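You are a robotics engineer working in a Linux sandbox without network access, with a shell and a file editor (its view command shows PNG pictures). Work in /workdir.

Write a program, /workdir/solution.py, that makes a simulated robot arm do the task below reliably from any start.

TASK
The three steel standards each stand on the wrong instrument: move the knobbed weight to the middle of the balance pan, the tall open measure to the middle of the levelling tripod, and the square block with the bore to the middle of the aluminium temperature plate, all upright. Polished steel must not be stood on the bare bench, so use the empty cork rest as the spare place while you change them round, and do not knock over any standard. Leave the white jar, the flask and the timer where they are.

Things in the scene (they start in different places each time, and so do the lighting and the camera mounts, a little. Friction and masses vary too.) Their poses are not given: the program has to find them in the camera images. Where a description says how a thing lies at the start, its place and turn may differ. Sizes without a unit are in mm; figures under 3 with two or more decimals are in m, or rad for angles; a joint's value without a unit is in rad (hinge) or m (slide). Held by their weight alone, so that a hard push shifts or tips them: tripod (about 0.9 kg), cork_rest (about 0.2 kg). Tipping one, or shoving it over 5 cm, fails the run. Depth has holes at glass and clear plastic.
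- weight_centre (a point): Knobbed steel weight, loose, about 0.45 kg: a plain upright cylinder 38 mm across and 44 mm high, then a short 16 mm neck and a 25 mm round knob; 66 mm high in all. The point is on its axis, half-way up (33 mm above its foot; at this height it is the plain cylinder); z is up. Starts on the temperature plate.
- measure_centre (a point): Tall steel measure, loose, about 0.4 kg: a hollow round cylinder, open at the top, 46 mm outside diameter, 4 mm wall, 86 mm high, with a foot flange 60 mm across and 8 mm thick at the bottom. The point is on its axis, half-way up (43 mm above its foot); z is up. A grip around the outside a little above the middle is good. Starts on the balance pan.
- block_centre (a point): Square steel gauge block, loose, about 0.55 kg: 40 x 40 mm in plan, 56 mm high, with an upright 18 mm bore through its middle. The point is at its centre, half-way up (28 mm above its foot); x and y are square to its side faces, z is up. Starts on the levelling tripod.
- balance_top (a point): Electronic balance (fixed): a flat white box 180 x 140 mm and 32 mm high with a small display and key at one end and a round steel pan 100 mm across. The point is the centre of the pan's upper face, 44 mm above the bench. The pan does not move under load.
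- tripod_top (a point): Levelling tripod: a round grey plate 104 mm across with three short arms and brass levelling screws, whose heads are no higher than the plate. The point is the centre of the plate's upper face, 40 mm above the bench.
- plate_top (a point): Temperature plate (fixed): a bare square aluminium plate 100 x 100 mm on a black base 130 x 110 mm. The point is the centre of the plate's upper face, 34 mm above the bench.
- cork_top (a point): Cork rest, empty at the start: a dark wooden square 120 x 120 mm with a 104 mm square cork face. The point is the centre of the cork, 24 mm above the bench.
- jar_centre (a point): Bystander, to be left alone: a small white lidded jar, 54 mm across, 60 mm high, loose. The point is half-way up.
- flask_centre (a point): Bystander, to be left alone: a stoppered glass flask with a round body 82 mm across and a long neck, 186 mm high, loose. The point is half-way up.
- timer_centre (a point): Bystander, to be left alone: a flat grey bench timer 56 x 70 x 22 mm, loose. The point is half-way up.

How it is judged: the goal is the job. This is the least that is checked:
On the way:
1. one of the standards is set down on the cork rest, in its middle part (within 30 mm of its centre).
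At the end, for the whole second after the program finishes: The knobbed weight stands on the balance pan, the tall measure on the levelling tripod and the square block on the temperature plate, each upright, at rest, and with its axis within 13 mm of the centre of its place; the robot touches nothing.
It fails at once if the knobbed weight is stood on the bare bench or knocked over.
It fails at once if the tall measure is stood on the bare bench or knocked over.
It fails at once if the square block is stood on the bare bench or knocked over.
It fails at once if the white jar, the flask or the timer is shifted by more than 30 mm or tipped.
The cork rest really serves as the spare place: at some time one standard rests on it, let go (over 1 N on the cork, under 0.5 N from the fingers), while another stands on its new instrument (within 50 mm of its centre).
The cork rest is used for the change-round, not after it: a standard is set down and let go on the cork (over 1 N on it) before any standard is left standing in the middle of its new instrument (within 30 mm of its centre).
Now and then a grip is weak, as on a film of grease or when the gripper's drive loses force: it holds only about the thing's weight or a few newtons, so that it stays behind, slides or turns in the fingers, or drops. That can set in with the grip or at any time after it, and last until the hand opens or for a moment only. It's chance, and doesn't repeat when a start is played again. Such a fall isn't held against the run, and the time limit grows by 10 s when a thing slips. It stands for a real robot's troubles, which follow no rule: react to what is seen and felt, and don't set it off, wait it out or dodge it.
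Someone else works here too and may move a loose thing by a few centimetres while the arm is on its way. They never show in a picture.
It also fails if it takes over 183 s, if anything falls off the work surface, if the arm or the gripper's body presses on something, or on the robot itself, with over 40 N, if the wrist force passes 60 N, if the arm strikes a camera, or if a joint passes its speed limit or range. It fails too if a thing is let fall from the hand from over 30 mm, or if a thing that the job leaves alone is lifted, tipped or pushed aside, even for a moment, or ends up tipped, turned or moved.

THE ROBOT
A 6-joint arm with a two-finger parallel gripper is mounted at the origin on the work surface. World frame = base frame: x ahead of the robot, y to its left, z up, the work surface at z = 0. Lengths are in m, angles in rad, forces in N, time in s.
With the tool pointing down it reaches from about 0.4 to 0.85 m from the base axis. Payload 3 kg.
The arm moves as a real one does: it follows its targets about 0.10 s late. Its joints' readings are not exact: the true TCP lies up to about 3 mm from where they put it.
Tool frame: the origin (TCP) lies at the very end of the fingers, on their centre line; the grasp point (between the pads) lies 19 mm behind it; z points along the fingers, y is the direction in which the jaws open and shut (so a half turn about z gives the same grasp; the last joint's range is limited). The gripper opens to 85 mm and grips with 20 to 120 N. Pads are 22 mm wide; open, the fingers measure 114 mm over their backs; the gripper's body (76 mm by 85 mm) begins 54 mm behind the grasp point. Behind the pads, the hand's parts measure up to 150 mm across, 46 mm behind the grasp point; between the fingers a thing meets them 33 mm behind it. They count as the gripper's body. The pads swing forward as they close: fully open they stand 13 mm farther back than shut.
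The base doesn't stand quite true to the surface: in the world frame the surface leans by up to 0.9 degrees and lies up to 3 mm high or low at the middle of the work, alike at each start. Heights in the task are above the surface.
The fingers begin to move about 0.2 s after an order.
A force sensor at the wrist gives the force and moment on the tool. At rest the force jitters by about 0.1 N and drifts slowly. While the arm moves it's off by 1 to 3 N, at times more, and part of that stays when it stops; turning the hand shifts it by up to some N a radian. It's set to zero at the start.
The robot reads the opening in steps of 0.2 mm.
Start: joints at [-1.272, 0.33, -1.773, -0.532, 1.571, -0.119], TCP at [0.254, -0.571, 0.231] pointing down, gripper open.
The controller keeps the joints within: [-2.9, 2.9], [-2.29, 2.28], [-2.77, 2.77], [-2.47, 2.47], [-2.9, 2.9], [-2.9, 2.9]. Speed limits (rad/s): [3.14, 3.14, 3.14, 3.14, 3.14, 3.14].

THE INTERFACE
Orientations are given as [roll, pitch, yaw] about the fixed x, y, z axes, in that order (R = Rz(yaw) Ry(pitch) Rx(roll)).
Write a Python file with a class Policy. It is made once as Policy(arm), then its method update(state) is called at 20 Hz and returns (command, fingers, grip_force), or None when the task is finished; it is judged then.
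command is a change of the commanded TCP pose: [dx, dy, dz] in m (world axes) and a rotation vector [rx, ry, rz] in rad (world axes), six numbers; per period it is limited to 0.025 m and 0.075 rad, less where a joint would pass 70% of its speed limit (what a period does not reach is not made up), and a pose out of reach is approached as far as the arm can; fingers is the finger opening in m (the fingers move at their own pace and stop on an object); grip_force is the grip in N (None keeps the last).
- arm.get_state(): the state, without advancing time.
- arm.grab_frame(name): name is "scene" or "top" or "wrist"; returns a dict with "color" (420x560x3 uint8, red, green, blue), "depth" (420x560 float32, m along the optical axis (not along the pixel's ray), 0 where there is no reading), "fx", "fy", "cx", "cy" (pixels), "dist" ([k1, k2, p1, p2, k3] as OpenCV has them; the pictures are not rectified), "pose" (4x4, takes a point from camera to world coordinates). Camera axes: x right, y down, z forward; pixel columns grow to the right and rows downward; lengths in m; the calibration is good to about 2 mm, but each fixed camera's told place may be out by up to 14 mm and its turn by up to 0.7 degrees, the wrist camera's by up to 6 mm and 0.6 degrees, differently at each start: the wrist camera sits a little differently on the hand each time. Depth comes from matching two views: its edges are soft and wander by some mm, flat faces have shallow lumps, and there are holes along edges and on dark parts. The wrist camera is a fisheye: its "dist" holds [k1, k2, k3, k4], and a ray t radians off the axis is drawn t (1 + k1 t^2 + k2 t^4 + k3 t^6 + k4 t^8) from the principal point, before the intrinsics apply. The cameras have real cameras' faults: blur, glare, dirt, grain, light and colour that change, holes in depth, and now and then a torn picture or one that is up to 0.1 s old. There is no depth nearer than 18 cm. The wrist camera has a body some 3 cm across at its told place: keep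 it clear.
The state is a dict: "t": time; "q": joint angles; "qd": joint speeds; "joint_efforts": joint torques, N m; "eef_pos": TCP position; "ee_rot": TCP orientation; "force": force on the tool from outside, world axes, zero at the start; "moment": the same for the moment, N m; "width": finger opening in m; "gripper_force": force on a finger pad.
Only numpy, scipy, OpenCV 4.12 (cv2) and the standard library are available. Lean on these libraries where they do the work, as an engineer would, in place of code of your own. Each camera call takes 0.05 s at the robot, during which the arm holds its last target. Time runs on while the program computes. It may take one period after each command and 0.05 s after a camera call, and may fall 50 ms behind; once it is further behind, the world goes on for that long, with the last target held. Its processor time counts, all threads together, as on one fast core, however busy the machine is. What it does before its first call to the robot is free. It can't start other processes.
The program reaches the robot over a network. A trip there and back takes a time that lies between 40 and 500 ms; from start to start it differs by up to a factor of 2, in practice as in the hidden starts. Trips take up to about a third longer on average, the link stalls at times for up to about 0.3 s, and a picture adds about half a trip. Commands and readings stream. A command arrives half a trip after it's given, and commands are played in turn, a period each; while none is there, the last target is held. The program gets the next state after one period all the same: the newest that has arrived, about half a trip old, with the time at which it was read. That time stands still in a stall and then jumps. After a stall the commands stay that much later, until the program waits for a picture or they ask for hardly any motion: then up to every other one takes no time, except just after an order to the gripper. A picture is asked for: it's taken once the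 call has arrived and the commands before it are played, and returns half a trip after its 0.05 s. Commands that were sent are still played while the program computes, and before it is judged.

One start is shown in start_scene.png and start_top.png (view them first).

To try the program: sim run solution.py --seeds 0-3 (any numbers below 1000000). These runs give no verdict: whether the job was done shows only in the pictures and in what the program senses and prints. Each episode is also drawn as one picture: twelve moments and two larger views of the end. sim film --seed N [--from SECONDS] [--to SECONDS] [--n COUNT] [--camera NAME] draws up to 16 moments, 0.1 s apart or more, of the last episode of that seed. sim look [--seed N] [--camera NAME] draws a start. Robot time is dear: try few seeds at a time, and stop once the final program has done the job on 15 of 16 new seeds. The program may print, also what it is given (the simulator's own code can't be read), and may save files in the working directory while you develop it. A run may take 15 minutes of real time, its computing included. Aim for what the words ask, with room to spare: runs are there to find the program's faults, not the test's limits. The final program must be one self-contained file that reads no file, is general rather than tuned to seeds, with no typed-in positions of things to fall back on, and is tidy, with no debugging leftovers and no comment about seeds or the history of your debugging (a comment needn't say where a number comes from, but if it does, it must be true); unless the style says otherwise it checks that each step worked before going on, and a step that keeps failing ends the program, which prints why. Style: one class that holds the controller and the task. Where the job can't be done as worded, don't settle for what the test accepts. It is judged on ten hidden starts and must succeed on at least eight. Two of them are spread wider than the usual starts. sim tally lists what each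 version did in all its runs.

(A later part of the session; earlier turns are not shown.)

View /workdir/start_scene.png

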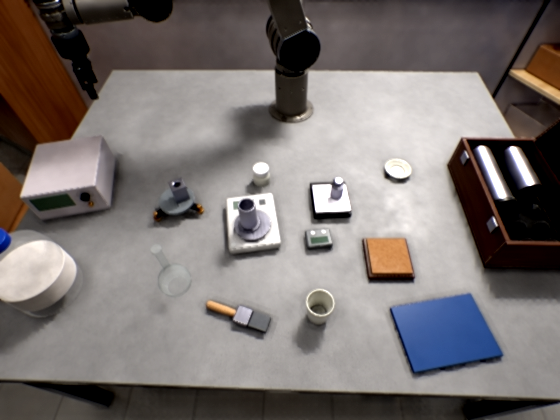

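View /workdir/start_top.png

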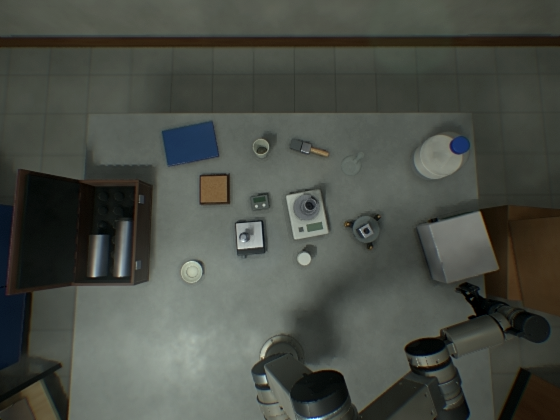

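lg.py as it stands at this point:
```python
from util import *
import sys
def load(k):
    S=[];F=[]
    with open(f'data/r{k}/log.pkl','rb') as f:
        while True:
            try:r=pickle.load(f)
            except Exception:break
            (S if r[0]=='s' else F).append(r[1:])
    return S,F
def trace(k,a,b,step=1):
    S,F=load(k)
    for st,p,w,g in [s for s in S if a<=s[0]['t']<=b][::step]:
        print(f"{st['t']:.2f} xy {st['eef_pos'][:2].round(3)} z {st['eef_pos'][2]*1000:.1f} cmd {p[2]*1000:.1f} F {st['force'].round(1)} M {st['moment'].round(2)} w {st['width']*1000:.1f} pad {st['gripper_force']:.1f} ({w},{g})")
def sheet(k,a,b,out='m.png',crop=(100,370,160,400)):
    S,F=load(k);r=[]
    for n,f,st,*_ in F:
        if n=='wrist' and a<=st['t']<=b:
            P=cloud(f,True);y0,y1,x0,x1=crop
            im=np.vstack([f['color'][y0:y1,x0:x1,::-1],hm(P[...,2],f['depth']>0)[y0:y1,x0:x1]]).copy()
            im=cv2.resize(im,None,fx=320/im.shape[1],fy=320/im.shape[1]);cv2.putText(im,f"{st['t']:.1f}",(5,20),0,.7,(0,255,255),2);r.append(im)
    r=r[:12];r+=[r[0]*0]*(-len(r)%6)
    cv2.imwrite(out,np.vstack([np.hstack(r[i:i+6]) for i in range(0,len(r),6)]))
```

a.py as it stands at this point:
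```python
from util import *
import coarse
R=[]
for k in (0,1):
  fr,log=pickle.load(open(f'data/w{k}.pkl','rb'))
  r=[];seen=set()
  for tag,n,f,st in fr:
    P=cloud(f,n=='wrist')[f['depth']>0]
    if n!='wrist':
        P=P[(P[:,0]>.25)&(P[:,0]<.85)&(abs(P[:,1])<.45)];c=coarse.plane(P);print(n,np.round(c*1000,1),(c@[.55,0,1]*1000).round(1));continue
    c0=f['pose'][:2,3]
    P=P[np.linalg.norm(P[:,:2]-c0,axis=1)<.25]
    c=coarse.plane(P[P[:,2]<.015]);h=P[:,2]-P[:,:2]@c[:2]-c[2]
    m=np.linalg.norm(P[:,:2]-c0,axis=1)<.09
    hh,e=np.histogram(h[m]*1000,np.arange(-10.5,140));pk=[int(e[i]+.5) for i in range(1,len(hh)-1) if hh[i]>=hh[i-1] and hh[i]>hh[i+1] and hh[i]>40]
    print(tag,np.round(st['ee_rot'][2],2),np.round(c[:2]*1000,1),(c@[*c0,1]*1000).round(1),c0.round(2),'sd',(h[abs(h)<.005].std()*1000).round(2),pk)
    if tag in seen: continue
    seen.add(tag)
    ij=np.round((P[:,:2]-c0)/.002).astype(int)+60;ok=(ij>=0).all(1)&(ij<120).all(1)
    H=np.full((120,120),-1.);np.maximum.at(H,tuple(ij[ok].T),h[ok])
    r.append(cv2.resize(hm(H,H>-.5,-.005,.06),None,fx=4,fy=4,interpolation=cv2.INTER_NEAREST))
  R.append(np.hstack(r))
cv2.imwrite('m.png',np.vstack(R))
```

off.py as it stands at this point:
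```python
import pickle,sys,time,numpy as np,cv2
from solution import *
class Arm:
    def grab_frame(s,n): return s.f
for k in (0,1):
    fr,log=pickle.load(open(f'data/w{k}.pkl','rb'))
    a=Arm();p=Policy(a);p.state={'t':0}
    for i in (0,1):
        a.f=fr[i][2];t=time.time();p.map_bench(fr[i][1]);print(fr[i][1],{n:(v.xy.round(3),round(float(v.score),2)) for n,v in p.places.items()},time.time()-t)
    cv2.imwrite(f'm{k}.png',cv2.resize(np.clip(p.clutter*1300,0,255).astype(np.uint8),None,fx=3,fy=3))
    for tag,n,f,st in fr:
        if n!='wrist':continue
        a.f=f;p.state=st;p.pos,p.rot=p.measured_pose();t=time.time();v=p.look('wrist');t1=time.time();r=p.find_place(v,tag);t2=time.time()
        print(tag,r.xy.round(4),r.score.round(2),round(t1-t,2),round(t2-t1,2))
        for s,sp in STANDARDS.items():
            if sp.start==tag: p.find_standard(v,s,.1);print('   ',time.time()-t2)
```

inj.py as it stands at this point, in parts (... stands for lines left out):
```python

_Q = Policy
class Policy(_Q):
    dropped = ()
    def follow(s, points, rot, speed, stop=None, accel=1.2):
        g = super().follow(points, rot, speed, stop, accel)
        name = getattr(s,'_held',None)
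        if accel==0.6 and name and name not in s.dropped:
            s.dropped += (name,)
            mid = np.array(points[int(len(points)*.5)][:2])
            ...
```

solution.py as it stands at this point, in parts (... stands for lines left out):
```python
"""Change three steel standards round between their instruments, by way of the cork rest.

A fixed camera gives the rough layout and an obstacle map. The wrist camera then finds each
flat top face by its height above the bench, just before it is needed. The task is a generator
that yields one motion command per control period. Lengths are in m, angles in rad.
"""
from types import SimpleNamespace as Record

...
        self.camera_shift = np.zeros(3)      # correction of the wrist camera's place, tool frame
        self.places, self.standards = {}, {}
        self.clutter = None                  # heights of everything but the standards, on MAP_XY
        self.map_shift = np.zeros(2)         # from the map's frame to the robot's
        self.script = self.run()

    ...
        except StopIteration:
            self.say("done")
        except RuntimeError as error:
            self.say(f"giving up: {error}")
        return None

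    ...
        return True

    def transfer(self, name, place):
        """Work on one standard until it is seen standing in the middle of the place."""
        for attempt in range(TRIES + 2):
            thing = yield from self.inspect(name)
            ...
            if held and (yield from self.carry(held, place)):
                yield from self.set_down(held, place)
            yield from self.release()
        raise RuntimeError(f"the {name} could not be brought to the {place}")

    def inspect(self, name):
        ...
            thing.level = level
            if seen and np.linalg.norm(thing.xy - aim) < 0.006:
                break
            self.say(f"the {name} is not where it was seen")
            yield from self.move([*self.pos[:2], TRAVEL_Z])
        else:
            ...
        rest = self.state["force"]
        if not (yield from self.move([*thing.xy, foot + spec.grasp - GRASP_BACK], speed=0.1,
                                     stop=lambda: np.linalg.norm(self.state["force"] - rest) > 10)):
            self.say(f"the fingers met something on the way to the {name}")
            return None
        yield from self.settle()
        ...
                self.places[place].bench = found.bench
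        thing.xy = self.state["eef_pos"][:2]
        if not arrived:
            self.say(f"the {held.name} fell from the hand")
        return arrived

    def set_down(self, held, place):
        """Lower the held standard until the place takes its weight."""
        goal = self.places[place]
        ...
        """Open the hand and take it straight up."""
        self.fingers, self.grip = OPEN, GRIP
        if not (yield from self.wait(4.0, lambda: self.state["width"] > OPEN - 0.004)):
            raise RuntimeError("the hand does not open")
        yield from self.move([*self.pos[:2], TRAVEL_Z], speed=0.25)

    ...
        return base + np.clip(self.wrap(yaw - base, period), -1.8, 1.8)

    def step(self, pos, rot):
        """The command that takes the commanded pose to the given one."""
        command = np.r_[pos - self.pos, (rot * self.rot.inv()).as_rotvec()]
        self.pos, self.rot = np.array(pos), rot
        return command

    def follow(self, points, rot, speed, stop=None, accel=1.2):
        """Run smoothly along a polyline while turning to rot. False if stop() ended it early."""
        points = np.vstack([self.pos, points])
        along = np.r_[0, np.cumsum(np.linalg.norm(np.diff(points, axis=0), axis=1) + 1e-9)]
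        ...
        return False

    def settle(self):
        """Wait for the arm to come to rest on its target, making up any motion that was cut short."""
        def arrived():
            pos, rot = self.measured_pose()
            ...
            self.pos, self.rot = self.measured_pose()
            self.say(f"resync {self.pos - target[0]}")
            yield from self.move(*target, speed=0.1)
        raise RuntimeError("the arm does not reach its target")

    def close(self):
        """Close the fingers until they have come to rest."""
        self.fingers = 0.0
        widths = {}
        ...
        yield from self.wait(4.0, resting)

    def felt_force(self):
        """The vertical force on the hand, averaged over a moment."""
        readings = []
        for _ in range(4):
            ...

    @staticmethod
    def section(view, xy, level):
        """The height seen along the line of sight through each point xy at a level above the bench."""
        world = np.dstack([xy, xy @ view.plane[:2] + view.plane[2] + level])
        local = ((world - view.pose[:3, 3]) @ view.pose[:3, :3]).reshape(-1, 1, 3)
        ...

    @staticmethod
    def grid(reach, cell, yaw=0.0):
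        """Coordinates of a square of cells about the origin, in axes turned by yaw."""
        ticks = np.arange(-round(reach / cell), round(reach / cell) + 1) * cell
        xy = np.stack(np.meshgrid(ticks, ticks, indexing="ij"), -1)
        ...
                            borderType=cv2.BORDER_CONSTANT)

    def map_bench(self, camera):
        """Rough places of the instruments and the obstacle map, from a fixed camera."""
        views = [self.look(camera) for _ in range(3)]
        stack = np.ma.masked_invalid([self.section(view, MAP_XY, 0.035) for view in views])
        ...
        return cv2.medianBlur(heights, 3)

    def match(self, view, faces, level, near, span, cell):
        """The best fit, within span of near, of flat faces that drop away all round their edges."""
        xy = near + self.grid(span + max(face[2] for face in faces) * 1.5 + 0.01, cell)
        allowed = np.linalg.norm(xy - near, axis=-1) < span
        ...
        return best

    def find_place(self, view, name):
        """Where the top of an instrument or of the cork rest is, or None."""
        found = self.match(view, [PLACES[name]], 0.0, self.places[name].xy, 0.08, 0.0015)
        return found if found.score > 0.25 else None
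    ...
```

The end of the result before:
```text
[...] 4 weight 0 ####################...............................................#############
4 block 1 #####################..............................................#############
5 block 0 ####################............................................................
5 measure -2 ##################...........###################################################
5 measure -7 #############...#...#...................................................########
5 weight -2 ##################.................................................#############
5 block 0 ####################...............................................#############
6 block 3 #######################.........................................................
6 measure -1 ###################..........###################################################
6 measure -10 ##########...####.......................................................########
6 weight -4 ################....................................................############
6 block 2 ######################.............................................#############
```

```bash
cd /workdir; cat > sl2.py <<'E'
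from lg import *
from solution import STANDARDS
for k,t,ta in ((3,21.4,28.4),(4,2.6,50.2),(8,38.4,45.6),(7,18.9,37.7)):
    S,F=load(k);at=lambda t:min(S,key=lambda s:abs(s[0]['t']-t))[0]['eef_pos']
    print(k,(at(t)-at(ta)).round(3),np.linalg.norm(at(t)-at(ta)).round(3), 'earlier min',min(np.linalg.norm(s[0]['eef_pos']-at(ta)) for s in S if s[0]['t']<t-1).round(3))
def samp(fr,nm,s):
    n,f,st,pos,rot,sh=fr;sp=STANDARDS[nm]
    cam=rot.inv().apply(f['pose'][:3,3]+rot.apply(sh)-st['eef_pos']);Rc=rot.inv().as_matrix()@f['pose'][:3,:3]
    half=sp.faces[0][2]
    x,y=np.meshgrid(np.arange(-.008,half+.004,.0005),np.arange(-.011,.0111,.0005),indexing='ij')
    P=np.dstack([x,y,0*x+sp.grasp-.019-sp.height+s])
    L=((P-cam)@Rc).reshape(-1,1,3);K=np.array([[f['fx'],0,f['cx']],[0,f['fy'],f['cy']],[0,0,1]])
    px=cv2.fisheye.distortPoints(L[...,:2]/L[...,2:],K,f['dist']).reshape(*x.shape,2).astype(np.float32)
    g=np.log(cv2.GaussianBlur(cv2.cvtColor(cv2.medianBlur(f['color'],3),cv2.COLOR_RGB2GRAY).astype(np.float32),(0,0),1.0)+10)
    return np.diff(cv2.remap(g,px,None,cv2.INTER_LINEAR),axis=0).ravel()
for k in range(9):
    S,F=load(k);W=[f for f in F if f[0]=='wrist']
    for a,b in zip(W,W[1:]):
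        if .03<a[2]['width']<.05 and b[2]['width']<.05 and b[2]['t']-a[2]['t']<2:
            w=a[2]['width'];nm='weight' if w<.0385 else 'block' if w<.042 else 'measure'
            A=samp(a,nm,0);c=np.array([np.corrcoef(A,samp(b,nm,s*.001))[0,1] for s in range(15)])
            print(k,nm,c.argmax(),c.max().round(2),c[0].round(2))
E
python3 sl2.py
```

```text
3 [0.04  0.168 0.067] 0.185 earlier min 0.204
4 [ 0.05  -0.19   0.191] 0.274 earlier min 0.397
8 [0.043 0.051 0.133] 0.149 earlier min 0.194
7 [-0.024  0.181  0.067] 0.194 earlier min 0.236
0 block 0 0.93 0.93
0 measure 1 0.93 0.93
0 weight 0 0.93 0.93
0 block 0 1.0 1.0
1 block 0 0.99 0.99
1 measure 0 0.99 0.99
1 weight 0 0.97 0.97
1 block 0 0.99 0.99
2 block 0 0.99 0.99
2 measure 0 0.96 0.96
2 weight 14 0.69 0.41
2 weight 0 0.97 0.97
2 block 0 0.98 0.98
3 block 0 1.0 1.0
3 measure 0 0.97 0.97
3 weight 0 0.95 0.95
3 block 0 0.99 0.99
4 block 11 0.89 0.08
4 block 11 0.91 0.07
4 block 0 1.0 1.0
4 measure 0 0.96 0.96
4 weight 0 0.88 0.88
4 block 0 0.95 0.95
5 block 0 0.93 0.93
5 measure 0 0.94 0.94
5 weight 0 0.94 0.94
5 block 0 0.98 0.98
6 block 0 1.0 1.0
6 measure 0 0.97 0.97
6 weight 0 0.93 0.93
6 block 1 0.96 0.91
7 block 0 0.99 0.99
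7 block 0 0.97 0.97
7 measure 0 0.91 0.91
8 block 0 1.0 1.0
8 block 0 1.0 1.0
8 measure 0 0.95 0.95
```

```bash
cd /workdir; cp solution.py v1.py; cat > solution.py <<'E'
"""Change three steel standards round between their instruments, by way of the cork rest.

A fixed camera gives the rough layout and an obstacle map. The wrist camera then finds each
flat top face by its height above the bench, just before it is needed. The task is a generator
that yields one motion command per control period. Lengths are in m, angles in rad.
"""
from itertools import product
from types import SimpleNamespace as Record

import cv2
import numpy as np
from scipy import ndimage, sparse
from scipy.optimize import least_squares
from scipy.sparse.csgraph import dijkstra
from scipy.spatial.transform import Rotation

PERIOD = 0.05
OPEN = 0.085
GRIP, FIRM_GRIP = 30.0, 70.0
GRASP_BACK = 0.019      # the grasp point lies this far behind the TCP
TRAVEL_Z = 0.22         # the empty hand clears the flask at this TCP height
CAMERA_AHEAD = 0.06     # the wrist camera looks straight down this far along tool x
TEST_LIFT = 0.012
HANG = 0.05             # room under a carried standard, which may slide in the fingers
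LEAD = 0.0028           # how far the target may run ahead when feeling for contact; bounds the force
CENTRED = 0.007         # a standard farther than this from its mark is set down again
MID_BENCH = np.array([0.55, 0.0])
FLASK_HEIGHT = 0.19
TRIES = 4
UP = np.array([0.0, 0.0, 1.0])

# Arm geometry, fitted to joint and TCP readings.
SHOULDER_Z, SIDE_OFFSET, WRIST_LINK, TOOL_LENGTH = 0.276, 0.074, 0.232, 0.227
SHOULDER_REACH = (0.135, 0.67)   # distance of the fourth joint from the shoulder

# A face is (height, outline, half width, bore radius).
PLACES = {
    "balance": (0.044, "disc", 0.050, 0.0),
    "cork": (0.024, "square", 0.052, 0.0),
    "plate": (0.034, "square", 0.050, 0.0),
    "tripod": (0.040, "disc", 0.052, 0.0),
}
# Half length and half width of a base, and how far its centre lies from that of the face.
BASES = {"balance": (0.090, 0.070, 0.024), "cork": (0.060, 0.060, 0.0), "plate": (0.065, 0.055, 0.010)}
# A standard is a stack of parts from the foot up, each given by its top face. Those in `tops` show from above.
STANDARDS = {
    "block": Record(start="tripod", goal="plate", height=0.056, width=0.040, grasp=0.032, newtons=5.4, tops=[0],
                    parts=[(0.056, "square", 0.020, 0.009)]),
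    "measure": Record(start="balance", goal="tripod", height=0.086, width=0.046, grasp=0.061, newtons=3.9, tops=[1],
                      parts=[(0.008, "disc", 0.030, 0.0), (0.086, "disc", 0.023, 0.019)]),
    "weight": Record(start="plate", goal="balance", height=0.066, width=0.038, grasp=0.038, newtons=4.4, tops=[0, 2],
                     parts=[(0.044, "disc", 0.019, 0.0), (0.054, "disc", 0.008, 0.0), (0.066, "disc", 0.0125, 0.0)]),
}
# Spheres (x, y, z, radius) in the tool frame round the knuckles, the body, the camera and the wrist.
HAND = [(0, 0.055, -0.068, 0.022), (0, -0.055, -0.068, 0.022), (0, 0, -0.112, 0.046), (0, 0, -0.165, 0.046),
        (0.068, 0, -0.143, 0.022), (0, 0, -TOOL_LENGTH, 0.06)]

MAP_CELL = 0.004
MAP_XY = np.stack(np.meshgrid(np.arange(0.15, 0.95, MAP_CELL), np.arange(-0.7, 0.7, MAP_CELL), indexing="ij"), -1)


class Policy:
    def __init__(self, arm):
        self.arm = arm
        self.state = None
        self.pos = self.rot = None           # commanded TCP pose
        self.fingers, self.grip = OPEN, GRIP
        self.rays = {}
        self.camera_shift = np.zeros(3)      # correction of the wrist camera's place, tool frame
        self.places, self.standards = {}, {}
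        self.clutter = None                  # heights of everything but the standards, on MAP_XY
        self.map_shift = np.zeros(2)         # from the map's frame to the robot's
        self.script = self.run()

    def update(self, state):
        self.state = state
        try:
            return next(self.script), self.fingers, self.grip
        except StopIteration:
            self.say("done")
        except RuntimeError as error:
            self.say(f"giving up: {error}")
        return None

    def say(self, text):
        print(f"[{self.state['t']:5.1f} s] {text}")

    # ---------------------------------------------------------------- task

    def run(self):
        self.pos, self.rot = self.measured_pose()
        yield from self.survey()
        yield from self.transfer("block", "cork")
        # The second visit to the weight and the measure checks that they still stand as they were left.
        for name in ("measure", "weight", "block", "weight", "measure"):
            yield from self.transfer(name, STANDARDS[name].goal)

    def survey(self):
        """Find the layout with a fixed camera and calibrate the wrist camera."""
        for camera in ("top", "scene"):
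            self.map_bench(camera)
            if (yield from self.calibrate()):
                return
        raise RuntimeError("the temperature plate cannot be found")

    def calibrate(self):
        """See the fixed plate from opposite turns of the hand, between which the mount's error changes sign."""
        rough = self.places["plate"].xy
        seen = []
        for turn in (-np.pi / 2, np.pi / 2):
            yield from self.hover(rough, self.azimuth(rough) + turn)
            for _ in range(TRIES):
                view = self.look("wrist")
                found = self.find_place(view, "plate")
                if found:
                    break
            else:
                return False
            seen.append(np.r_[found.xy, self.bench_z(view, MID_BENCH)])
        mean = np.mean(seen, axis=0)
        error = seen[1] - mean
        # Mid-bench lies within 3 mm of zero and the camera within 6 mm, so most of this height is the camera's.
        error[2] = np.clip(0.7 * mean[2], -0.006, 0.006)
        self.camera_shift = self.rot.inv().apply(-error)
        self.map_shift = mean[:2] - rough
        for thing in (*self.places.values(), *self.standards.values()):
            thing.xy = thing.xy + self.map_shift
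            thing.bench = mean[2] - error[2]
        return True

    def transfer(self, name, place):
        """Work on one standard until it is seen standing in the middle of the place."""
        thing = self.standards[name]
        for tries_left in range(TRIES + 2, -1, -1):
            yield from self.inspect(name)
            if thing.on == place:
                miss = np.linalg.norm(thing.xy - self.places[place].xy)
                self.say(f"the {name} stands on the {place}, {miss * 1000:.1f} mm from its centre")
                if miss < (2.5 * CENTRED if place == "cork" else CENTRED):
                    return
            if tries_left:
                grasp = yield from (self.approach_fallen(name, place) if thing.fallen else self.approach(name))
                held = grasp and (yield from self.take(name, grasp))
                if held and (yield from self.carry(held, place)):
                    yield from self.set_down(held, place)
                yield from self.release()
        raise RuntimeError(f"the {name} could not be brought to the {place}")

    def inspect(self, name):
        """Look down on a standard: note where it is, whether it is upright and what it stands on."""
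        thing = self.standards[name]
        thing.on = thing.fallen = None
        for turn in (0.0, 0.0, 1.2, -2.4, 1.2, 0.0):
            base = self.azimuth(thing.xy)
            yield from self.hover(thing.xy, base + np.clip(self.wrap(self.yaw() + turn - base), -1.8, 1.8))
            view, aim = self.look("wrist"), thing.xy
            if self.find_upright(view, name, 0.09):
                beneath = [place for place, known in self.places.items()
                           if abs(PLACES[place][0] - thing.level) < 0.005 and np.linalg.norm(known.xy - thing.xy) < 0.1]
                for place in beneath:
                    found = self.find_place(view, place)
                    if found:
                        self.places[place], thing.on, thing.level = found, place, PLACES[place][0]
                if thing.on or not beneath:
                    return
            else:
                pose = self.find_stray(view, name)
                if pose and pose.up[2] < 0.99 and np.linalg.norm(thing.xy - aim) < 0.01:
                    self.say(f"the {name} lies {np.degrees(np.arccos(pose.up[2])):.0f} degrees from upright")
                    thing.fallen = pose
                    return
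        raise RuntimeError(f"the {name} cannot be found at rest")

    def approach(self, name):
        """Stop just over an upright standard and see that it is still there. Returns the grasp, or None."""
        spec, thing = STANDARDS[name], self.standards[name]
        aim, level = thing.xy, thing.level
        offset = UP * (spec.grasp - GRASP_BACK)
        turns = thing.yaw + np.arange(4) * np.pi / 2 if name == "block" else np.radians(np.arange(0, 360, 12))
        _, rot = self.roomiest(name, [([*aim, level + offset[2]], self.down(yaw)) for yaw in turns])
        yield from self.move([*aim, self.pos[2]], rot)
        yield from self.move([*aim, thing.bench + level + spec.height + 0.055])
        yield from self.settle()
        seen = any(self.find_upright(self.look("wrist"), name, 0.05) for _ in range(2))
        if not seen or np.linalg.norm(thing.xy - aim) > 0.008:
            self.say(f"the {name} is not where it was seen")
            return None
        return Record(pos=[*thing.xy, thing.bench + level] + offset, offset=offset, rot=rot, upright=True)

    def approach_fallen(self, name, place):
        """Bring the hand, leaning towards its top end, over a fallen standard. Returns the grasp."""
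        spec, thing = STANDARDS[name], self.standards[name]
        pose = thing.fallen
        if pose.up[2] < -0.3:
            raise RuntimeError(f"the {name} is upside down")
        # The camera will not face the place while the standard is held askew, so look at it now.
        goal = self.places[place]
        yield from self.hover(goal.xy, self.azimuth(goal.xy))
        self.places[place] = self.find_place(self.look("wrist"), place) or goal
        jaws = np.cross(pose.up, UP)
        if name == "block":
            jaws = min(pose.rot.as_matrix().T[:2], key=lambda normal: abs(normal[2]))
        jaws = jaws / np.linalg.norm(jaws)
        under = np.cross(jaws, pose.up)
        under *= -np.sign(under[2])
        centre = pose.foot + pose.up * (spec.grasp - 0.008)
        options = []
        for lean, shallow, side in product((0.45, 0.6), (0.006, 0.011), (1, -1)):
            angle = max(np.arccos(pose.up[2]) - lean, 0.0)
            along = under * np.sin(angle) - pose.up * np.cos(angle)
            rot = Rotation.from_matrix(np.c_[np.cross(side * jaws, along), side * jaws, along])
            options.append((centre + along * (GRASP_BACK - shallow), rot))
        self.fingers, self.grip = spec.width + 0.022, FIRM_GRIP
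        pos, rot = self.roomiest(name, options, pose.around)
        pos = pos + UP * thing.bench
        over = pos - 0.06 * rot.apply(UP)
        yield from self.hover(over[:2], self.yaw(rot, pos), ahead=0.0)
        yield from self.move(self.pos, rot)
        yield from self.move(over, speed=0.15)
        yield from self.settle()
        upright = pose.rot.inv()
        return Record(pos=pos, offset=upright.apply(pos - pose.foot - UP * thing.bench), rot=upright * rot, upright=False)

    def take(self, name, grasp):
        """Grip a standard and test the hold with a short lift. Returns the hold, or None.

        grasp.offset and grasp.rot are the hand's pose from the standard's foot when that stands upright.
        """
        spec = STANDARDS[name]
        rest = self.state["force"]
        if not (yield from self.move(grasp.pos, speed=0.1 if grasp.upright else 0.025,
                                     stop=lambda: np.linalg.norm(self.state["force"] - rest) > 10)):
            self.say(f"the fingers met something on the way to the {name}")
            return None
        yield from self.settle()
        empty = yield from self.felt_force()
        yield from self.close()
        if abs(self.state["width"] - spec.width) > 0.005:
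            self.say(f"the fingers closed to {self.state['width'] * 1000:.1f} mm, not on the {name}")
            return None
        held = Record(name=name, spec=spec, **vars(grasp))
        before = self.look("wrist")
        yield from self.move(self.pos + UP * TEST_LIFT, speed=0.04)
        yield from self.settle()
        weight = empty - (yield from self.felt_force())
        slide = self.slide_between(before, self.look("wrist"), held) if held.upright else 0.0
        if weight < 0.5 * spec.newtons or slide > 0.004:
            self.say(f"weak grip on the {name}: it slid {slide * 1000:.0f} mm and {weight:.1f} N is felt")
            if weight > 0.25 * spec.newtons:
                yield from self.feel_down(grasp.pos[2])
            return None
        return held

    def carry(self, held, place):
        """Bring the held standard upright over the place. False if it is lost on the way."""
        thing, goal = self.standards[held.name], self.places[place]
        level = PLACES[place][0]
        turns = Rotation.from_rotvec(np.outer(np.radians(np.arange(0, 360, 12)), UP))
        pos, rot = self.roomiest(held.name, [([*goal.xy, level] + turn.apply(held.offset), turn * held.rot)
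                                             for turn in turns])
        held.reach = pos - [*goal.xy, level]
        drop = held.reach[2] if held.upright else 0.06
        route, clear = self.plan_route(held.name, drop, pos[:2])
        height = goal.bench + clear + drop

        def lost():
            if self.state["gripper_force"] > 1.0 and self.holding():
                thing.xy = thing.left_at = self.state["eef_pos"][:2]
            return not self.holding()

        lost()
        if ((yield from self.move([*self.pos[:2], height], speed=0.12, stop=lost))
                and (yield from self.follow(np.c_[route, np.full(len(route), height)], self.down(self.yaw(rot, pos)),
                                            0.26, lost, accel=0.6))
                and (held.upright or (yield from self.move(self.pos, rot, stop=lost)))):
            yield from self.settle()
        if lost():
            self.say(f"the {held.name} fell from the hand")
        return self.holding()

    def set_down(self, held, place):
        """Lower the held standard on to the middle of the place until that takes its weight."""
        for _ in range(TRIES):
            high = self.pos[2]
            slide = (yield from self.line_up(held, place)) if held.upright else 0.008
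            goal = self.places[place]
            touch = [*goal.xy, goal.bench + PLACES[place][0]] + held.reach
            self.standards[held.name].xy = goal.xy
            yield from self.move([*touch[:2], high], speed=0.1)
            yield from self.move([*touch[:2], min(high, touch[2] + slide + 0.012)], speed=0.1)
            yield from self.settle()
            if (yield from self.feel_down(touch[2] - 0.01)):
                return
            if not self.holding():
                self.say(f"the {held.name} fell from the hand")
                return
            yield from self.move([*self.pos[:2], high], speed=0.1)
            yield from self.settle()
        raise RuntimeError(f"the {place} is not felt under the {held.name}")

    def line_up(self, held, place):
        """Look past the held standard and follow the place if it has moved. Returns the slide in the fingers."""
        for _ in range(TRIES):
            view, known = self.look("wrist"), self.places[place]
            found = self.find_place(view, place)
            if not found:
                continue
            known.bench = found.bench
            if np.linalg.norm(found.xy - known.xy) < 0.005:
                break
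            self.places[place] = found
            yield from self.move([*found.xy, self.pos[2]], speed=0.1)
            yield from self.settle()
        slide = self.slide_over(view, held, PLACES[place][0])
        if slide > 0.008:
            self.say(f"the {held.name} may have slid {slide * 1000:.0f} mm in the fingers")
        return slide

    def release(self):
        """Open the hand, take it straight up and point it down."""
        if self.fingers == 0.0:
            self.fingers = OPEN
        if not (yield from self.wait(4.0, lambda: self.state["width"] > self.fingers - 0.004)):
            raise RuntimeError("the hand does not open")
        yield from self.move([*self.pos[:2], TRAVEL_Z], speed=0.25)
        self.fingers, self.grip = OPEN, GRIP
        yield from self.move(self.pos, self.down(self.yaw()))

    # ---------------------------------------------------------------- controller

    def measured_pose(self):
        return np.array(self.state["eef_pos"]), Rotation.from_euler("xyz", self.state["ee_rot"])

    def holding(self):
        return self.state["width"] > 0.012

    @staticmethod
    def down(yaw):
        return Rotation.from_euler("xyz", [np.pi, 0.0, yaw])

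    @staticmethod
    def azimuth(xy):
        return np.arctan2(xy[1], xy[0])

    @staticmethod
    def wrap(angle):
        return (angle + np.pi) % (2 * np.pi) - np.pi

    def yaw(self, rot=None, pos=None):
        """The turn of the jaws (as commanded, by default), unwrapped as the last joint is."""
        rot, pos = (self.rot, self.pos) if rot is None else (rot, pos)
        jaws, base = rot.apply([0, 1, 0]), self.azimuth(pos)
        return base + self.wrap(np.arctan2(jaws[0], -jaws[1]) - base)

    def step(self, pos, rot):
        """The command that takes the commanded pose to the given one."""
        command = np.r_[pos - self.pos, (rot * self.rot.inv()).as_rotvec()]
        self.pos, self.rot = np.array(pos), rot
        return command

    def follow(self, points, rot, speed, stop=None, accel=1.2):
        """Run smoothly along a polyline while turning to rot. False if stop() ended it early."""
        points = np.vstack([self.pos, points])
        along = np.r_[0, np.cumsum(np.linalg.norm(np.diff(points, axis=0), axis=1) + 1e-9)]
        # The spin about the vertical is taken apart from the tilt, so that it never passes the last joint's stop.
        start = self.rot
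        spin = self.yaw(rot, points[-1]) - self.yaw()
        tilt = (start.inv() * Rotation.from_rotvec(-spin * UP) * rot).as_rotvec()
        angle = abs(spin) + 2 * np.linalg.norm(tilt)
        duration = max(1.5 * along[-1] / speed, np.sqrt(6 * along[-1] / accel), 1.5 * angle / 1.35, np.sqrt(angle))
        count = int(duration / PERIOD) + 1
        for u in np.arange(1, count + 1) / count:
            if stop and stop():
                return False
            s = u * u * (3 - 2 * u)
            pos = np.array([np.interp(s * along[-1], along, axis) for axis in points.T])
            yield self.step(pos, Rotation.from_rotvec(s * spin * UP) * start * Rotation.from_rotvec(s * tilt))
        return True

    def move(self, pos, rot=None, speed=0.38, stop=None):
        return (yield from self.follow([pos], self.rot if rot is None else rot, speed, stop))

    def hover(self, xy, yaw, ahead=CAMERA_AHEAD):
        """Go round the base and stop at travel height, by default with the wrist camera over xy."""
        goal = xy - ahead * np.array([np.cos(yaw), np.sin(yaw)])
        radii = np.linspace(np.linalg.norm(self.pos[:2]), np.clip(np.linalg.norm(goal), 0.36, 0.84), 20)
        angles = np.linspace(self.azimuth(self.pos), self.azimuth(goal), 20)
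        arc = np.c_[radii * np.cos(angles), radii * np.sin(angles), np.linspace(self.pos[2], TRAVEL_Z, 20)]
        yield from self.follow(arc, self.down(yaw), 0.42)
        yield from self.settle()

    def wait(self, seconds, until):
        """Hold still until a condition is met. False if it is not met in time."""
        for _ in range(round(seconds / PERIOD)):
            if until():
                return True
            yield np.zeros(6)
        return False

    def settle(self):
        """Wait for the arm to come to rest on its target, making up any motion that was cut short."""
        def arrived():
            pos, rot = self.measured_pose()
            return (np.linalg.norm(pos - self.pos) < 0.002 and (rot * self.rot.inv()).magnitude() < 0.01
                    and np.abs(self.state["qd"]).max() < 0.015)

        for _ in range(TRIES):
            if (yield from self.wait(2.5, arrived)):
                return
            target = self.pos, self.rot
            self.pos, self.rot = self.measured_pose()
            yield from self.move(*target, speed=0.1)
        raise RuntimeError("the arm does not reach its target")

    def feel_down(self, lowest):
        """Creep down until something takes the load, never far ahead of the arm. True if it does."""
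        loaded = yield from self.felt_force()
        for _ in range(round(15.0 / PERIOD)):
            if not self.holding():
                break
            if self.state["force"][2] - loaded > 2.5:
                yield self.step([*self.pos[:2], self.state["eef_pos"][2] - 0.0005], self.rot)
                return True
            if self.state["eef_pos"][2] < lowest + 0.001:
                break
            height = max(self.pos[2] - 0.012 * PERIOD, self.state["eef_pos"][2] - LEAD, lowest - 0.001)
            yield self.step([*self.pos[:2], min(height, self.pos[2])], self.rot)
        return False

    def close(self):
        """Close the fingers until they have come to rest."""
        start, self.fingers = self.state["width"], 0.0
        widths = {}

        def resting():
            widths[self.state["t"]] = self.state["width"]
            last = list(widths.values())[-5:]
            return len(last) == 5 and last[0] < start - 0.004 and np.ptp(last) < 0.0005

        yield from self.wait(4.0, resting)

    def felt_force(self):
        """The vertical force on the hand, averaged over a moment."""
        readings = []
        for _ in range(4):
            yield np.zeros(6)
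            readings.append(self.state["force"][2])
        return np.mean(readings)

    # ---------------------------------------------------------------- keeping clear

    def obstacles(self, without):
        """The height map with the places, and every standard but one, drawn in where they were last seen."""
        heights = self.clutter.copy()
        discs = [(place.xy, 0.055, PLACES[name][0]) for name, place in self.places.items()]
        discs += [(thing.xy, 0.03, thing.level + STANDARDS[name].height)
                  for name, thing in self.standards.items() if name != without]
        for xy, radius, top in discs:
            near = np.linalg.norm(MAP_XY + self.map_shift - xy, axis=-1) < radius
            heights[near] = np.maximum(heights[near], top)
        return heights

    def fourth_joint(self, pos, rot):
        """Where the fourth joint is for a TCP pose, or None if the arm cannot comfortably take that pose."""
        along = rot.apply(UP)
        wrist = pos - TOOL_LENGTH * along
        heading = self.azimuth(wrist) - np.arcsin(SIDE_OFFSET / max(np.linalg.norm(wrist[:2]), SIDE_OFFSET))
        outward = np.array([np.cos(heading), np.sin(heading), 0.0])
        link = np.cross(along, np.cross(UP, outward))
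        link /= np.linalg.norm(link)
        joint = wrist - WRIST_LINK * link
        span = np.hypot(joint @ outward, joint[2] - SHOULDER_Z)
        turns = (np.arccos(np.clip(link @ rot.apply([1, 0, 0]), -1, 1)), abs(self.yaw(rot, pos) - self.azimuth(pos)))
        if SHOULDER_REACH[0] < span < SHOULDER_REACH[1] and joint @ outward > 0.08 and max(turns) < 2.5:
            return joint
        return None

    def roomiest(self, name, poses, columns=None):
        """Of TCP poses (heights from the bench), the one with most room round the hand, for little turning.

        Obstacles are columns (x, y, top); by default those of the map.
        """
        if columns is None:
            columns = np.dstack([MAP_XY + self.map_shift, self.obstacles(name)])[::2, ::2].reshape(-1, 3)
        columns = columns[(columns[:, 2] > 0.01) & (np.linalg.norm(columns[:, :2] - poses[0][0][:2], axis=1) < 0.45)]
        opening = self.fingers or OPEN
        hand = np.array(HAND + [(x, side * (opening / 2 + 0.007), z, 0.007)
                                for x, side, z in product((-0.005, 0.005), (1, -1), (-0.01, -0.03))])
        rated = []
        for pos, rot in poses:
            joint = self.fourth_joint(np.array(pos), rot)
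            if joint is None:
                continue
            spheres = np.vstack([np.c_[pos + rot.apply(hand[:, :3]), hand[:, 3]], [*joint, 0.08]])
            offsets = spheres[:, None, :3] - columns
            offsets[..., 2] = np.maximum(offsets[..., 2], 0)
            gaps = np.minimum(np.linalg.norm(offsets, axis=-1).min(axis=1, initial=1.0), spheres[:, 2]) - spheres[:, 3]
            yaw = self.yaw(rot, pos)
            cost = (np.sum(np.maximum(1 - gaps / 0.06, 0) ** 2) + 1000 * max(0.003 - gaps.min(), 0)
                    + 0.03 * abs(yaw - self.yaw()) + 0.03 * abs(yaw - self.azimuth(pos)) + 250 * pos[2])
            rated.append((cost, gaps.min(), pos, rot))
        best = min(rated, key=lambda entry: entry[0], default=None)
        if best is None or best[1] < -0.005:
            raise RuntimeError(f"the hand has no room to handle the {name}")
        return np.array(best[2]), best[3]

    def plan_route(self, name, drop, goal):
        """A route over free bench, where a fall does least harm, and the height the standard's foot must keep."""
        heights = ndimage.maximum_filter(self.obstacles(name), 3)[::3, ::3]
        cells, cell = MAP_XY[::3, ::3] + self.map_shift, 3 * MAP_CELL

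        def spread(radius):
            return cv2.dilate(heights, self.disc(radius / cell))

        needed = np.maximum.reduce([np.minimum(spread(0.06) + HANG, FLASK_HEIGHT + 0.02), spread(0.085) + 0.015,
                                    spread(0.12) - drop - 0.025])
        free = ndimage.distance_transform_edt(heights < 0.012) * cell
        radius = np.linalg.norm(cells, axis=-1)
        cost = (1 + 12 * np.exp(-(free / 0.045) ** 2) + 100 * np.maximum(needed - 0.1, 0)
                + 800 * np.maximum(np.abs(radius - 0.61) - 0.2, 0)).ravel()
        index = np.arange(cost.size).reshape(heights.shape)
        pairs = [(index[1:], index[:-1]), (index[:, 1:], index[:, :-1]),
                 (index[1:, 1:], index[:-1, :-1]), (index[1:, :-1], index[:-1, 1:])]
        a, b = (np.concatenate([pair[k].ravel() for pair in pairs]) for k in (0, 1))
        cells = cells.reshape(-1, 2)
        graph = sparse.csr_matrix(((cost[a] + cost[b]) * np.linalg.norm(cells[a] - cells[b], axis=1), (a, b)),
                                  shape=(cost.size, cost.size))

        def cell_at(xy):
            return np.linalg.norm(cells - xy, axis=1).argmin()

        _, onward = dijkstra(graph, directed=False, indices=cell_at(goal), return_predecessors=True)
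        path = [cell_at(self.pos[:2])]
        while onward[path[-1]] >= 0:
            path.append(onward[path[-1]])
        route = np.vstack([self.pos[:2], cells[path[1:-1]], goal])
        padded = np.pad(route, ((12, 12), (0, 0)), "reflect", reflect_type="odd")
        route = ndimage.gaussian_filter1d(padded, 3.0, axis=0)[12:-12]
        return route, max(needed.flat[cell_at(xy)] for xy in route)

    # ---------------------------------------------------------------- seeing

    def look(self, camera):
        """Take a picture and turn its depth into points and their heights above the bench."""
        frame = self.arm.grab_frame(camera)
        matrix = np.array([[frame["fx"], 0, frame["cx"]], [0, frame["fy"], frame["cy"]], [0, 0, 1]])
        view = Record(fisheye=camera == "wrist", matrix=matrix, dist=np.asarray(frame["dist"], float),
                      pose=np.array(frame["pose"]), color=frame["color"], hand=self.measured_pose())
        depth = np.where(frame["depth"] > 0, frame["depth"], np.nan)
        if camera not in self.rays:
            pixels = np.indices(depth.shape, float)[::-1].reshape(2, -1).T[:, None]
            lens = cv2.fisheye if view.fisheye else cv2
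            flat = lens.undistortPoints(np.ascontiguousarray(pixels), matrix, view.dist)
            self.rays[camera] = np.dstack([flat.reshape(*depth.shape, 2), np.ones(depth.shape)])
        if view.fisheye:
            view.pose[:3, 3] += self.rot.apply(self.camera_shift)
        view.points = (self.rays[camera] * depth[..., None]) @ view.pose[:3, :3].T + view.pose[:3, 3]
        points = view.points[::3, ::3].reshape(-1, 3)
        centre, reach = (view.pose[:2, 3], 0.25) if view.fisheye else (MID_BENCH, 0.4)
        points = points[(np.linalg.norm(points[:, :2] - centre, axis=1) < reach) & (np.abs(points[:, 2]) < 0.035)]
        view.plane = np.zeros(3)
        if len(points) > 100:
            basis = np.c_[points[:, :2], np.ones(len(points))]
            view.plane[2] = np.percentile(points[:, 2], 35)
            for band in (0.012, 0.008, 0.005, 0.004, 0.004):
                on = np.abs(points[:, 2] - basis @ view.plane) < band
                view.plane = np.linalg.lstsq(basis[on], points[on, 2], rcond=None)[0]
        view.heights = (view.points[..., 2] - self.bench_z(view, view.points[..., :2])).astype(np.float32)
        return view

    @staticmethod
    def bench_z(view, xy):
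        return xy @ view.plane[:2] + view.plane[2]

    @staticmethod
    def sample(view, image, points, interpolation=cv2.INTER_NEAREST):
        """An image's values where a 2-D array of world points shows in it."""
        local = ((points - view.pose[:3, 3]) @ view.pose[:3, :3]).reshape(-1, 1, 3)
        if view.fisheye:
            pixels = cv2.fisheye.distortPoints(local[..., :2] / local[..., 2:], view.matrix, view.dist)
        else:
            pixels = cv2.projectPoints(local, np.zeros(3), np.zeros(3), view.matrix, view.dist)[0]
        pixels = pixels.reshape(*points.shape[:2], 2).astype(np.float32)
        return cv2.remap(image, pixels, None, interpolation, borderValue=np.nan)

    def section(self, view, xy, level):
        """The height seen along the line of sight through each point xy at a level above the bench."""
        return self.sample(view, view.heights, np.dstack([xy, self.bench_z(view, xy) + level]))

    @staticmethod
    def grid(reach, cell, yaw=0.0):
        """Coordinates of a square of cells about the origin, in axes turned by yaw."""
        ticks = np.arange(-round(reach / cell), round(reach / cell) + 1) * cell
        xy = np.stack(np.meshgrid(ticks, ticks, indexing="ij"), -1)
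        return xy @ [[np.cos(yaw), -np.sin(yaw)], [np.sin(yaw), np.cos(yaw)]]

    @staticmethod
    def disc(radius):
        return cv2.getStructuringElement(cv2.MORPH_ELLIPSE, (2 * round(radius) + 1,) * 2)

    @staticmethod
    def beyond(face, xy):
        """How far points lie outside the outline of a face."""
        _, outline, half, _ = face
        return np.linalg.norm(xy, 2 if outline == "disc" else np.inf, axis=-1) - half

    @staticmethod
    def share(image, mask):
        """The mean of the image under the mask, for every position of the mask; never below zero."""
        kernel = (mask / mask.sum()).astype(np.float32)
        return np.maximum(cv2.filter2D(image.astype(np.float32), -1, kernel, borderType=cv2.BORDER_CONSTANT), 0)

    @staticmethod
    def map_cells(xy):
        """The map's indices for points xy."""
        cells = np.round((xy - MAP_XY[0, 0]) / MAP_CELL).astype(int)
        return tuple(np.clip(cells, 0, np.array(MAP_XY.shape[:2]) - 1).T)

    def map_bench(self, camera):
        """Rough places of the instruments and the obstacle map, from a fixed camera."""
        views = [self.look(camera) for _ in range(3)]
        sections = np.ma.masked_invalid([self.section(view, MAP_XY, 0.035) for view in views])
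        heights = np.ma.median(sections, axis=0).filled(np.nan)
        allowed = np.abs(np.linalg.norm(MAP_XY, axis=-1) - 0.6) < 0.3
        for name in PLACES:
            xy = self.rough_place(name, heights, allowed)
            self.places[name] = Record(xy=xy, bench=0.0)
            allowed &= np.linalg.norm(MAP_XY - xy, axis=-1) > 0.1
        tops = np.zeros((len(views), *heights.shape), np.float32)
        for top, view in zip(tops, views):
            seen = (view.heights > 0) & (view.heights < 0.35)
            np.maximum.at(top, self.map_cells(view.points[seen, :2]), view.heights[seen])
        clutter = cv2.medianBlur(np.median(tops, axis=0), 3)
        own_hand = (np.linalg.norm(MAP_XY - self.pos[:2], axis=-1) < 0.15) & (clutter > self.pos[2] - 0.03)
        clutter[own_hand] = 0
        # Glass gives no depth: a wide hole is taken for a flask, with its neck in the middle.
        neck = cv2.erode(np.isnan(heights).astype(np.uint8), self.disc(6))
        self.clutter = np.maximum.reduce([clutter, 0.09 * cv2.dilate(neck, self.disc(6)), FLASK_HEIGHT * neck])
        for name, spec in STANDARDS.items():
            xy, level = self.places[spec.start].xy, PLACES[spec.start][0]
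            near = np.linalg.norm(MAP_XY - xy, axis=-1) < 0.072
            self.clutter[near] = np.minimum(self.clutter[near], level)
            self.standards[name] = Record(xy=xy, left_at=xy, yaw=0.0, level=level, bench=0.0, on=None, fallen=None)

    def rough_place(self, name, heights, allowed):
        """Where on the map an instrument's top, its base and the free bench round it fit best."""
        level = PLACES[name][0]
        known = np.nan_to_num(heights)
        # What rises above an instrument's top is its standard; the cork has none.
        hidden = (known > level + 0.012) * (name != "cork")
        top = np.maximum(np.exp(-((known - level) / 0.007) ** 2), 0.7 * hidden)
        body = np.exp(-((known - level + 0.012) / 0.009) ** 2)
        best = np.zeros(heights.shape)
        for yaw in np.radians(np.arange(0, {"tripod": 1, "cork": 90}.get(name, 360), 12)):
            xy = self.grid(0.16, MAP_CELL, yaw)
            base = face = self.beyond(PLACES[name], xy)
            if name in BASES:
                length, width, offset = BASES[name]
                base = np.maximum(abs(xy[..., 0] - offset) - length, abs(xy[..., 1]) - width)
            score = self.share(top, face < -0.004) * self.share(heights < 0.012, abs(base - 0.014) < 0.006)
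            if name in ("balance", "plate"):
                score *= np.sqrt(self.share(body, (base < -0.004) & (face > 0.004)))
            best = np.maximum(best, score)
        return MAP_XY.reshape(-1, 2)[(best * allowed).argmax()]

    def match(self, view, faces, level, near, span):
        """The best fit, within span of near, of flat faces that drop away all round their edges."""
        cell = 0.0015
        xy = near + self.grid(span + 1.5 * faces[0][2] + 0.01, cell)
        allowed = np.linalg.norm(xy - near, axis=-1) < span
        rises = [self.section(view, xy, level + face[0]) - level - face[0] for face in faces]
        # +1 where the face's height is seen, -1 where the line of sight passes below it, 0 where nothing is known.
        votes = [(np.abs(rise) < 0.004) - 1.0 * (rise < -0.006) for rise in rises]
        best = Record(score=-1.0)
        for yaw in np.radians(np.arange(0, 90 if faces[0][1] == "square" else 1, 3)):
            scores = []
            for face, vote in zip(faces, votes):
                local = self.grid(1.5 * face[2] + 0.01, cell, yaw)
                edge = self.beyond(face, local)
                inside = (edge < 0) & (edge > -0.012) & (np.linalg.norm(local, axis=-1) >= face[3])
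                scores.append(np.sqrt(self.share(vote, inside) * self.share(-vote, (edge > 0) & (edge < 0.008))))
            score = cv2.GaussianBlur(np.mean(scores, axis=0), (0, 0), 0.7) * allowed
            if score.max() > best.score:
                peak = np.maximum(score - 0.9 * score.max(), 0) + 1e-9
                peak *= np.linalg.norm(xy - xy.reshape(-1, 2)[score.argmax()], axis=-1) < 0.006
                spot = np.average(xy.reshape(-1, 2), axis=0, weights=peak.ravel())
                best = Record(score=score.max(), xy=spot, yaw=yaw, level=level, bench=self.bench_z(view, spot))
        return best

    def find_place(self, view, name):
        """Where the top of an instrument or of the cork rest is, or None."""
        found = self.match(view, [PLACES[name]], 0.0, self.places[name].xy, 0.08)
        return found if found.score > 0.28 else None

    def find_upright(self, view, name, span):
        """Look for a standard upright near its last place, and note where it is. True if it is seen."""
        spec, thing = STANDARDS[name], self.standards[name]
        levels = {0.0, thing.level} | {PLACES[place][0] for place, known in self.places.items()
                                       if np.linalg.norm(known.xy - thing.xy) < span + 0.06}
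        faces = [spec.parts[k] for k in spec.tops]
        found = max((self.match(view, faces, level, thing.xy, span) for level in levels), key=lambda fit: fit.score)
        if found.score < 0.35:
            return False
        vars(thing).update(vars(found))
        return True

    def find_stray(self, view, name):
        """Look for a standard in any attitude among what is not on the map. Returns its pose, or None."""
        thing = self.standards[name]
        points = np.dstack([view.points[..., :2], view.heights])
        near = (np.linalg.norm(points[..., :2] - thing.xy, axis=-1) < 0.35) & (view.heights > 0.01)
        mapped = cv2.dilate(self.obstacles(name), self.disc(2))
        new = np.zeros(near.shape, np.uint8)
        new[near] = view.heights[near] > mapped[self.map_cells(points[near, :2] - self.map_shift)] + 0.008
        new = cv2.morphologyEx(cv2.morphologyEx(new, cv2.MORPH_CLOSE, self.disc(1)), cv2.MORPH_OPEN, self.disc(2))
        labels, _ = ndimage.label(new)
        labels *= near
        sizes = np.bincount(labels.ravel())[1:]
        fits = [self.fit_solid(name, points[labels == k + 1]) for k in np.argsort(-sizes)[:3] if sizes[k] > 120]
        pose = max(fits, key=lambda fit: fit.score, default=None)
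        if pose is None or pose.score < 0.6:
            return None
        others = points[near]
        pose.around = others[self.outside(name, pose.rot.inv().apply(others - pose.foot)) > 0.006]
        thing.xy = (pose.foot + pose.up * STANDARDS[name].height / 2)[:2]
        thing.level, thing.bench = max(pose.foot[2], 0.0), self.bench_z(view, thing.xy)
        return pose

    def outside(self, name, points):
        """Roughly how far points in a standard's own frame lie outside it."""
        gaps, bottom = [], 0.0
        for part in STANDARDS[name].parts:
            bore = part[3] - np.linalg.norm(points[:, :2], axis=1) if part[3] else np.full(len(points), -1.0)
            gaps.append(np.max([self.beyond(part, points[:, :2]), bore, bottom - points[:, 2], points[:, 2] - part[0]],
                               axis=0))
            bottom = part[0]
        return np.min(gaps, axis=0)

    def fit_solid(self, name, points):
        """Fit a standard's shape to points, starting from upright and from lying in each direction."""
        spec = STANDARDS[name]
        points = points[::max(len(points) // 400, 1)]
        top = np.percentile(points[:, 2], 90)
        middle, _, degrees = cv2.minAreaRect(points[:, :2].astype(np.float32))
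        starts = [(0.0, np.radians(degrees), spec.height)]
        starts += [(np.pi / 2, np.radians(degrees + turn), spec.width) for turn in (0, 90, 180, 270)]
        fits = []
        for pitch, yaw, tall in starts:
            start = Rotation.from_euler("yz", [pitch, yaw])

            def gaps(x, start=start):
                local = (start * Rotation.from_rotvec(x[3:])).inv().apply(points - x[:3])
                return self.outside(name, local + UP * spec.height / 2)

            fit = least_squares(gaps, [*middle, top - tall / 2, 0, 0, 0], loss="cauchy", f_scale=0.002,
                                x_scale=[0.03] * 3 + [1] * 3, max_nfev=30)
            fits.append((fit.cost, fit, start * Rotation.from_rotvec(fit.x[3:])))
        _, fit, rot = min(fits, key=lambda entry: entry[0])
        # The block's ends look alike: the higher is taken for its top, or else the one that fell farther.
        away = np.r_[fit.x[:2] - self.standards[name].left_at, 0.1]
        if name == "block" and rot.apply(UP) @ away < 0:
            rot = rot * Rotation.from_rotvec([np.pi, 0, 0])
        up = rot.apply(UP)
        return Record(rot=rot, up=up, foot=fit.x[:3] - up * spec.height / 2, score=np.mean(np.abs(fit.fun) < 0.0025))

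    @staticmethod
    def from_hand(view, x, y, z):
        """World points for tool-frame coordinates at the time of a view."""
        pos, rot = view.hand
        return pos + np.dstack(np.broadcast_arrays(x, y, z)) @ rot.as_matrix().T

    def slide_between(self, before, after, held):
        """How far a held standard slid between two pictures, from the look of its top face."""
        x = np.arange(-0.008, held.spec.parts[-1][2] + 0.004, 0.0005)[:, None]
        y = np.linspace(-0.011, 0.011, 45)

        def edges(view, slides):
            grey = cv2.cvtColor(cv2.medianBlur(view.color, 3), cv2.COLOR_RGB2GRAY).astype(np.float32)
            grey = np.log(cv2.GaussianBlur(grey, (0, 0), 1.0) + 10)
            tops = [self.from_hand(view, x, y, held.offset[2] - held.spec.height + slide) for slide in slides]
            return [np.diff(self.sample(view, grey, top, cv2.INTER_LINEAR), axis=0) for top in tops]

        slides = np.arange(0, TEST_LIFT + 0.003, 0.001)
        reference, = edges(before, [0.0])
        likeness = [cv2.matchTemplate(patch, reference, cv2.TM_CCOEFF_NORMED).item() for patch in edges(after, slides)]
        return slides[np.argmax(likeness)] if max(likeness) > likeness[0] + 0.15 else 0.0

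    def slide_over(self, view, held, level):
        """How far a held standard may have slid, from how much of the place beneath its foot hides."""
        slides = np.arange(0, HANG, 0.001)
        front = self.from_hand(view, held.spec.parts[0][2], np.linspace(-0.004, 0.004, 5), held.offset[2] + slides[:, None])
        clear = np.mean(self.sample(view, view.heights, front) < level + 0.004, axis=1) > 0.5
        return slides[clear.argmax()] if clear.any() else HANG
E
python3 - <<'E'
s=open('/workdir/inj.py').read()
s=s[:s.index('    def set_down')]
s=s.replace("if accel==0.6 and name and name not in s.dropped","if accel==0.6 and name in WHICH and name not in s.dropped").replace("_Q = Policy","_Q = Policy\nWHICH=('measure',)")
open('/workdir/inj.py','w').write(s)
E
cat > off.py <<'E'
import pickle,sys,time,numpy as np,cv2
from lg import *
from solution import *
class Arm:
    def grab_frame(s,n): return s.q.pop(0)
def setup(k):
    S,F=load(k);a=Arm();p=Policy(a);p.state=S[0][0];p.pos,p.rot=p.measured_pose()
    a.q=[f[1] for f in F[:3]];p.map_bench('top')
    def view(f):
        a.q=[f[1]];p.state=f[2];p.pos,p.rot=f[3],f[4];p.camera_shift=F[-1][5];return p.look('wrist')
    r=p.find_place(view(F[3]),'plate');p.map_shift=r.xy-p.places['plate'].xy
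    for t in (*p.places.values(),*p.standards.values()):t.xy=t.xy+p.map_shift
    return p,F,view
if __name__=='__main__':
  for k in range(9):
    p,F,view=setup(k);print(k,{n:v.xy.round(3).tolist() for n,v in p.places.items()})
  for k,nm,t0,xy in ((8,'measure',72,(.478,.16)),(7,'measure',55,(.58,0)),(8,'block',24,None),(7,'block',22,None)):
    p,F,view=setup(k)
    if nm=='measure': p.standards['block'].xy=p.places['cork'].xy;p.standards['block'].level=.024
    for f in [f for f in F if f[2]['t']>t0][:4 if xy else 1]:
        v=view(f);p.standards[nm].xy=np.array(xy or v.pose[:2,3]);t=time.time();r=p.find_stray(v,nm)
        print(k,nm,r and (r.foot.round(3),r.up.round(2),r.score.round(2)),round(time.time()-t,2))
        if r and xy:
            th=p.standards[nm];th.fallen=r;a=p.arm;a.q=[f[1]]
            p.settle=lambda:iter(())
            g=p.approach_fallen(nm,'tripod')
            try:
                while True:next(g)
            except StopIteration as e: print('  grasp',e.value.pos.round(3),e.value.offset.round(3))
            except RuntimeError as e: print('  ',e)
E
OMP_NUM_THREADS=1 python3 off.py
```

```text
0 {'balance': [0.366, -0.275], 'cork': [0.506, 0.373], 'plate': [0.526, 0.165], 'tripod': [0.706, -0.139]}
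1 {'balance': [0.615, 0.322], 'cork': [0.419, 0.178], 'plate': [0.639, -0.13], 'tripod': [0.531, -0.414]}
2 {'balance': [0.44, -0.331], 'cork': [0.712, -0.023], 'plate': [0.476, 0.105], 'tripod': [0.48, 0.417]}
3 {'balance': [0.654, -0.162], 'cork': [0.414, -0.238], 'plate': [0.486, 0.11], 'tripod': [0.626, 0.35]}
4 {'balance': [0.489, -0.08], 'cork': [0.389, -0.26], 'plate': [0.545, 0.104], 'tripod': [0.469, 0.304]}
5 {'balance': [0.579, 0.151], 'cork': [0.515, -0.301], 'plate': [0.631, -0.101], 'tripod': [0.475, 0.339]}
6 {'balance': [0.424, 0.074], 'cork': [0.516, 0.414], 'plate': [0.652, -0.186], 'tripod': [0.404, -0.242]}
7 {'balance': [0.522, -0.311], 'cork': [0.498, -0.019], 'plate': [0.702, -0.091], 'tripod': [0.446, 0.257]}
8 {'balance': [0.475, 0.04], 'cork': [0.467, -0.42], 'plate': [0.539, -0.152], 'tripod': [0.519, 0.268]}
8 measure (array([0.522, 0.156, 0.03 ]), array([ 0.97, -0.23, -0.03]), np.float64(0.99)) 0.21
  grasp [0.568 0.145 0.018] [-0.009 -0.008  0.048]
8 measure (array([0.522, 0.157, 0.029]), array([ 0.97, -0.23, -0.09]), np.float64(0.99)) 0.12
  grasp [0.568 0.146 0.015] [-0.012  0.002  0.048]
8 measure (array([0.524, 0.16 , 0.033]), array([ 0.97, -0.24, -0.09]), np.float64(0.96)) 0.2
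  grasp [0.569 0.148 0.019] [-0.012 -0.001  0.048]
8 measure (array([0.522, 0.158, 0.029]), array([ 0.96, -0.26, -0.08]), np.float64(1.0)) 0.2
  grasp [0.568 0.146 0.014] [-0.002 -0.012  0.048]
7 measure (array([0.61 , 0.009, 0.03 ]), array([ 0.97, -0.23, -0.05]), np.float64(0.99)) 0.28
   the hand has no room to handle the measure
7 measure (array([0.61, 0.01, 0.03]), array([ 0.97, -0.22, -0.1 ]), np.float64(0.99)) 0.2
   the hand has no room to handle the measure
7 measure (array([0.609, 0.009, 0.03 ]), array([ 0.97, -0.21, -0.1 ]), np.float64(0.99)) 0.26
  grasp [ 0.658 -0.001  0.019] [-0.006 -0.005  0.05 ]
7 measure (array([0.609, 0.009, 0.03 ]), array([ 0.97, -0.21, -0.1 ]), np.float64(0.99)) 0.26
   the hand has no room to handle the measure
8 block (array([ 0.691, -0.06 , -0.   ]), array([-0.  , -0.01,  1.  ]), np.float64(1.0)) 0.13
7 block (array([ 0.455,  0.081, -0.   ]), array([-0., -0.,  1.]), np.float64(0.99)) 0.13
```

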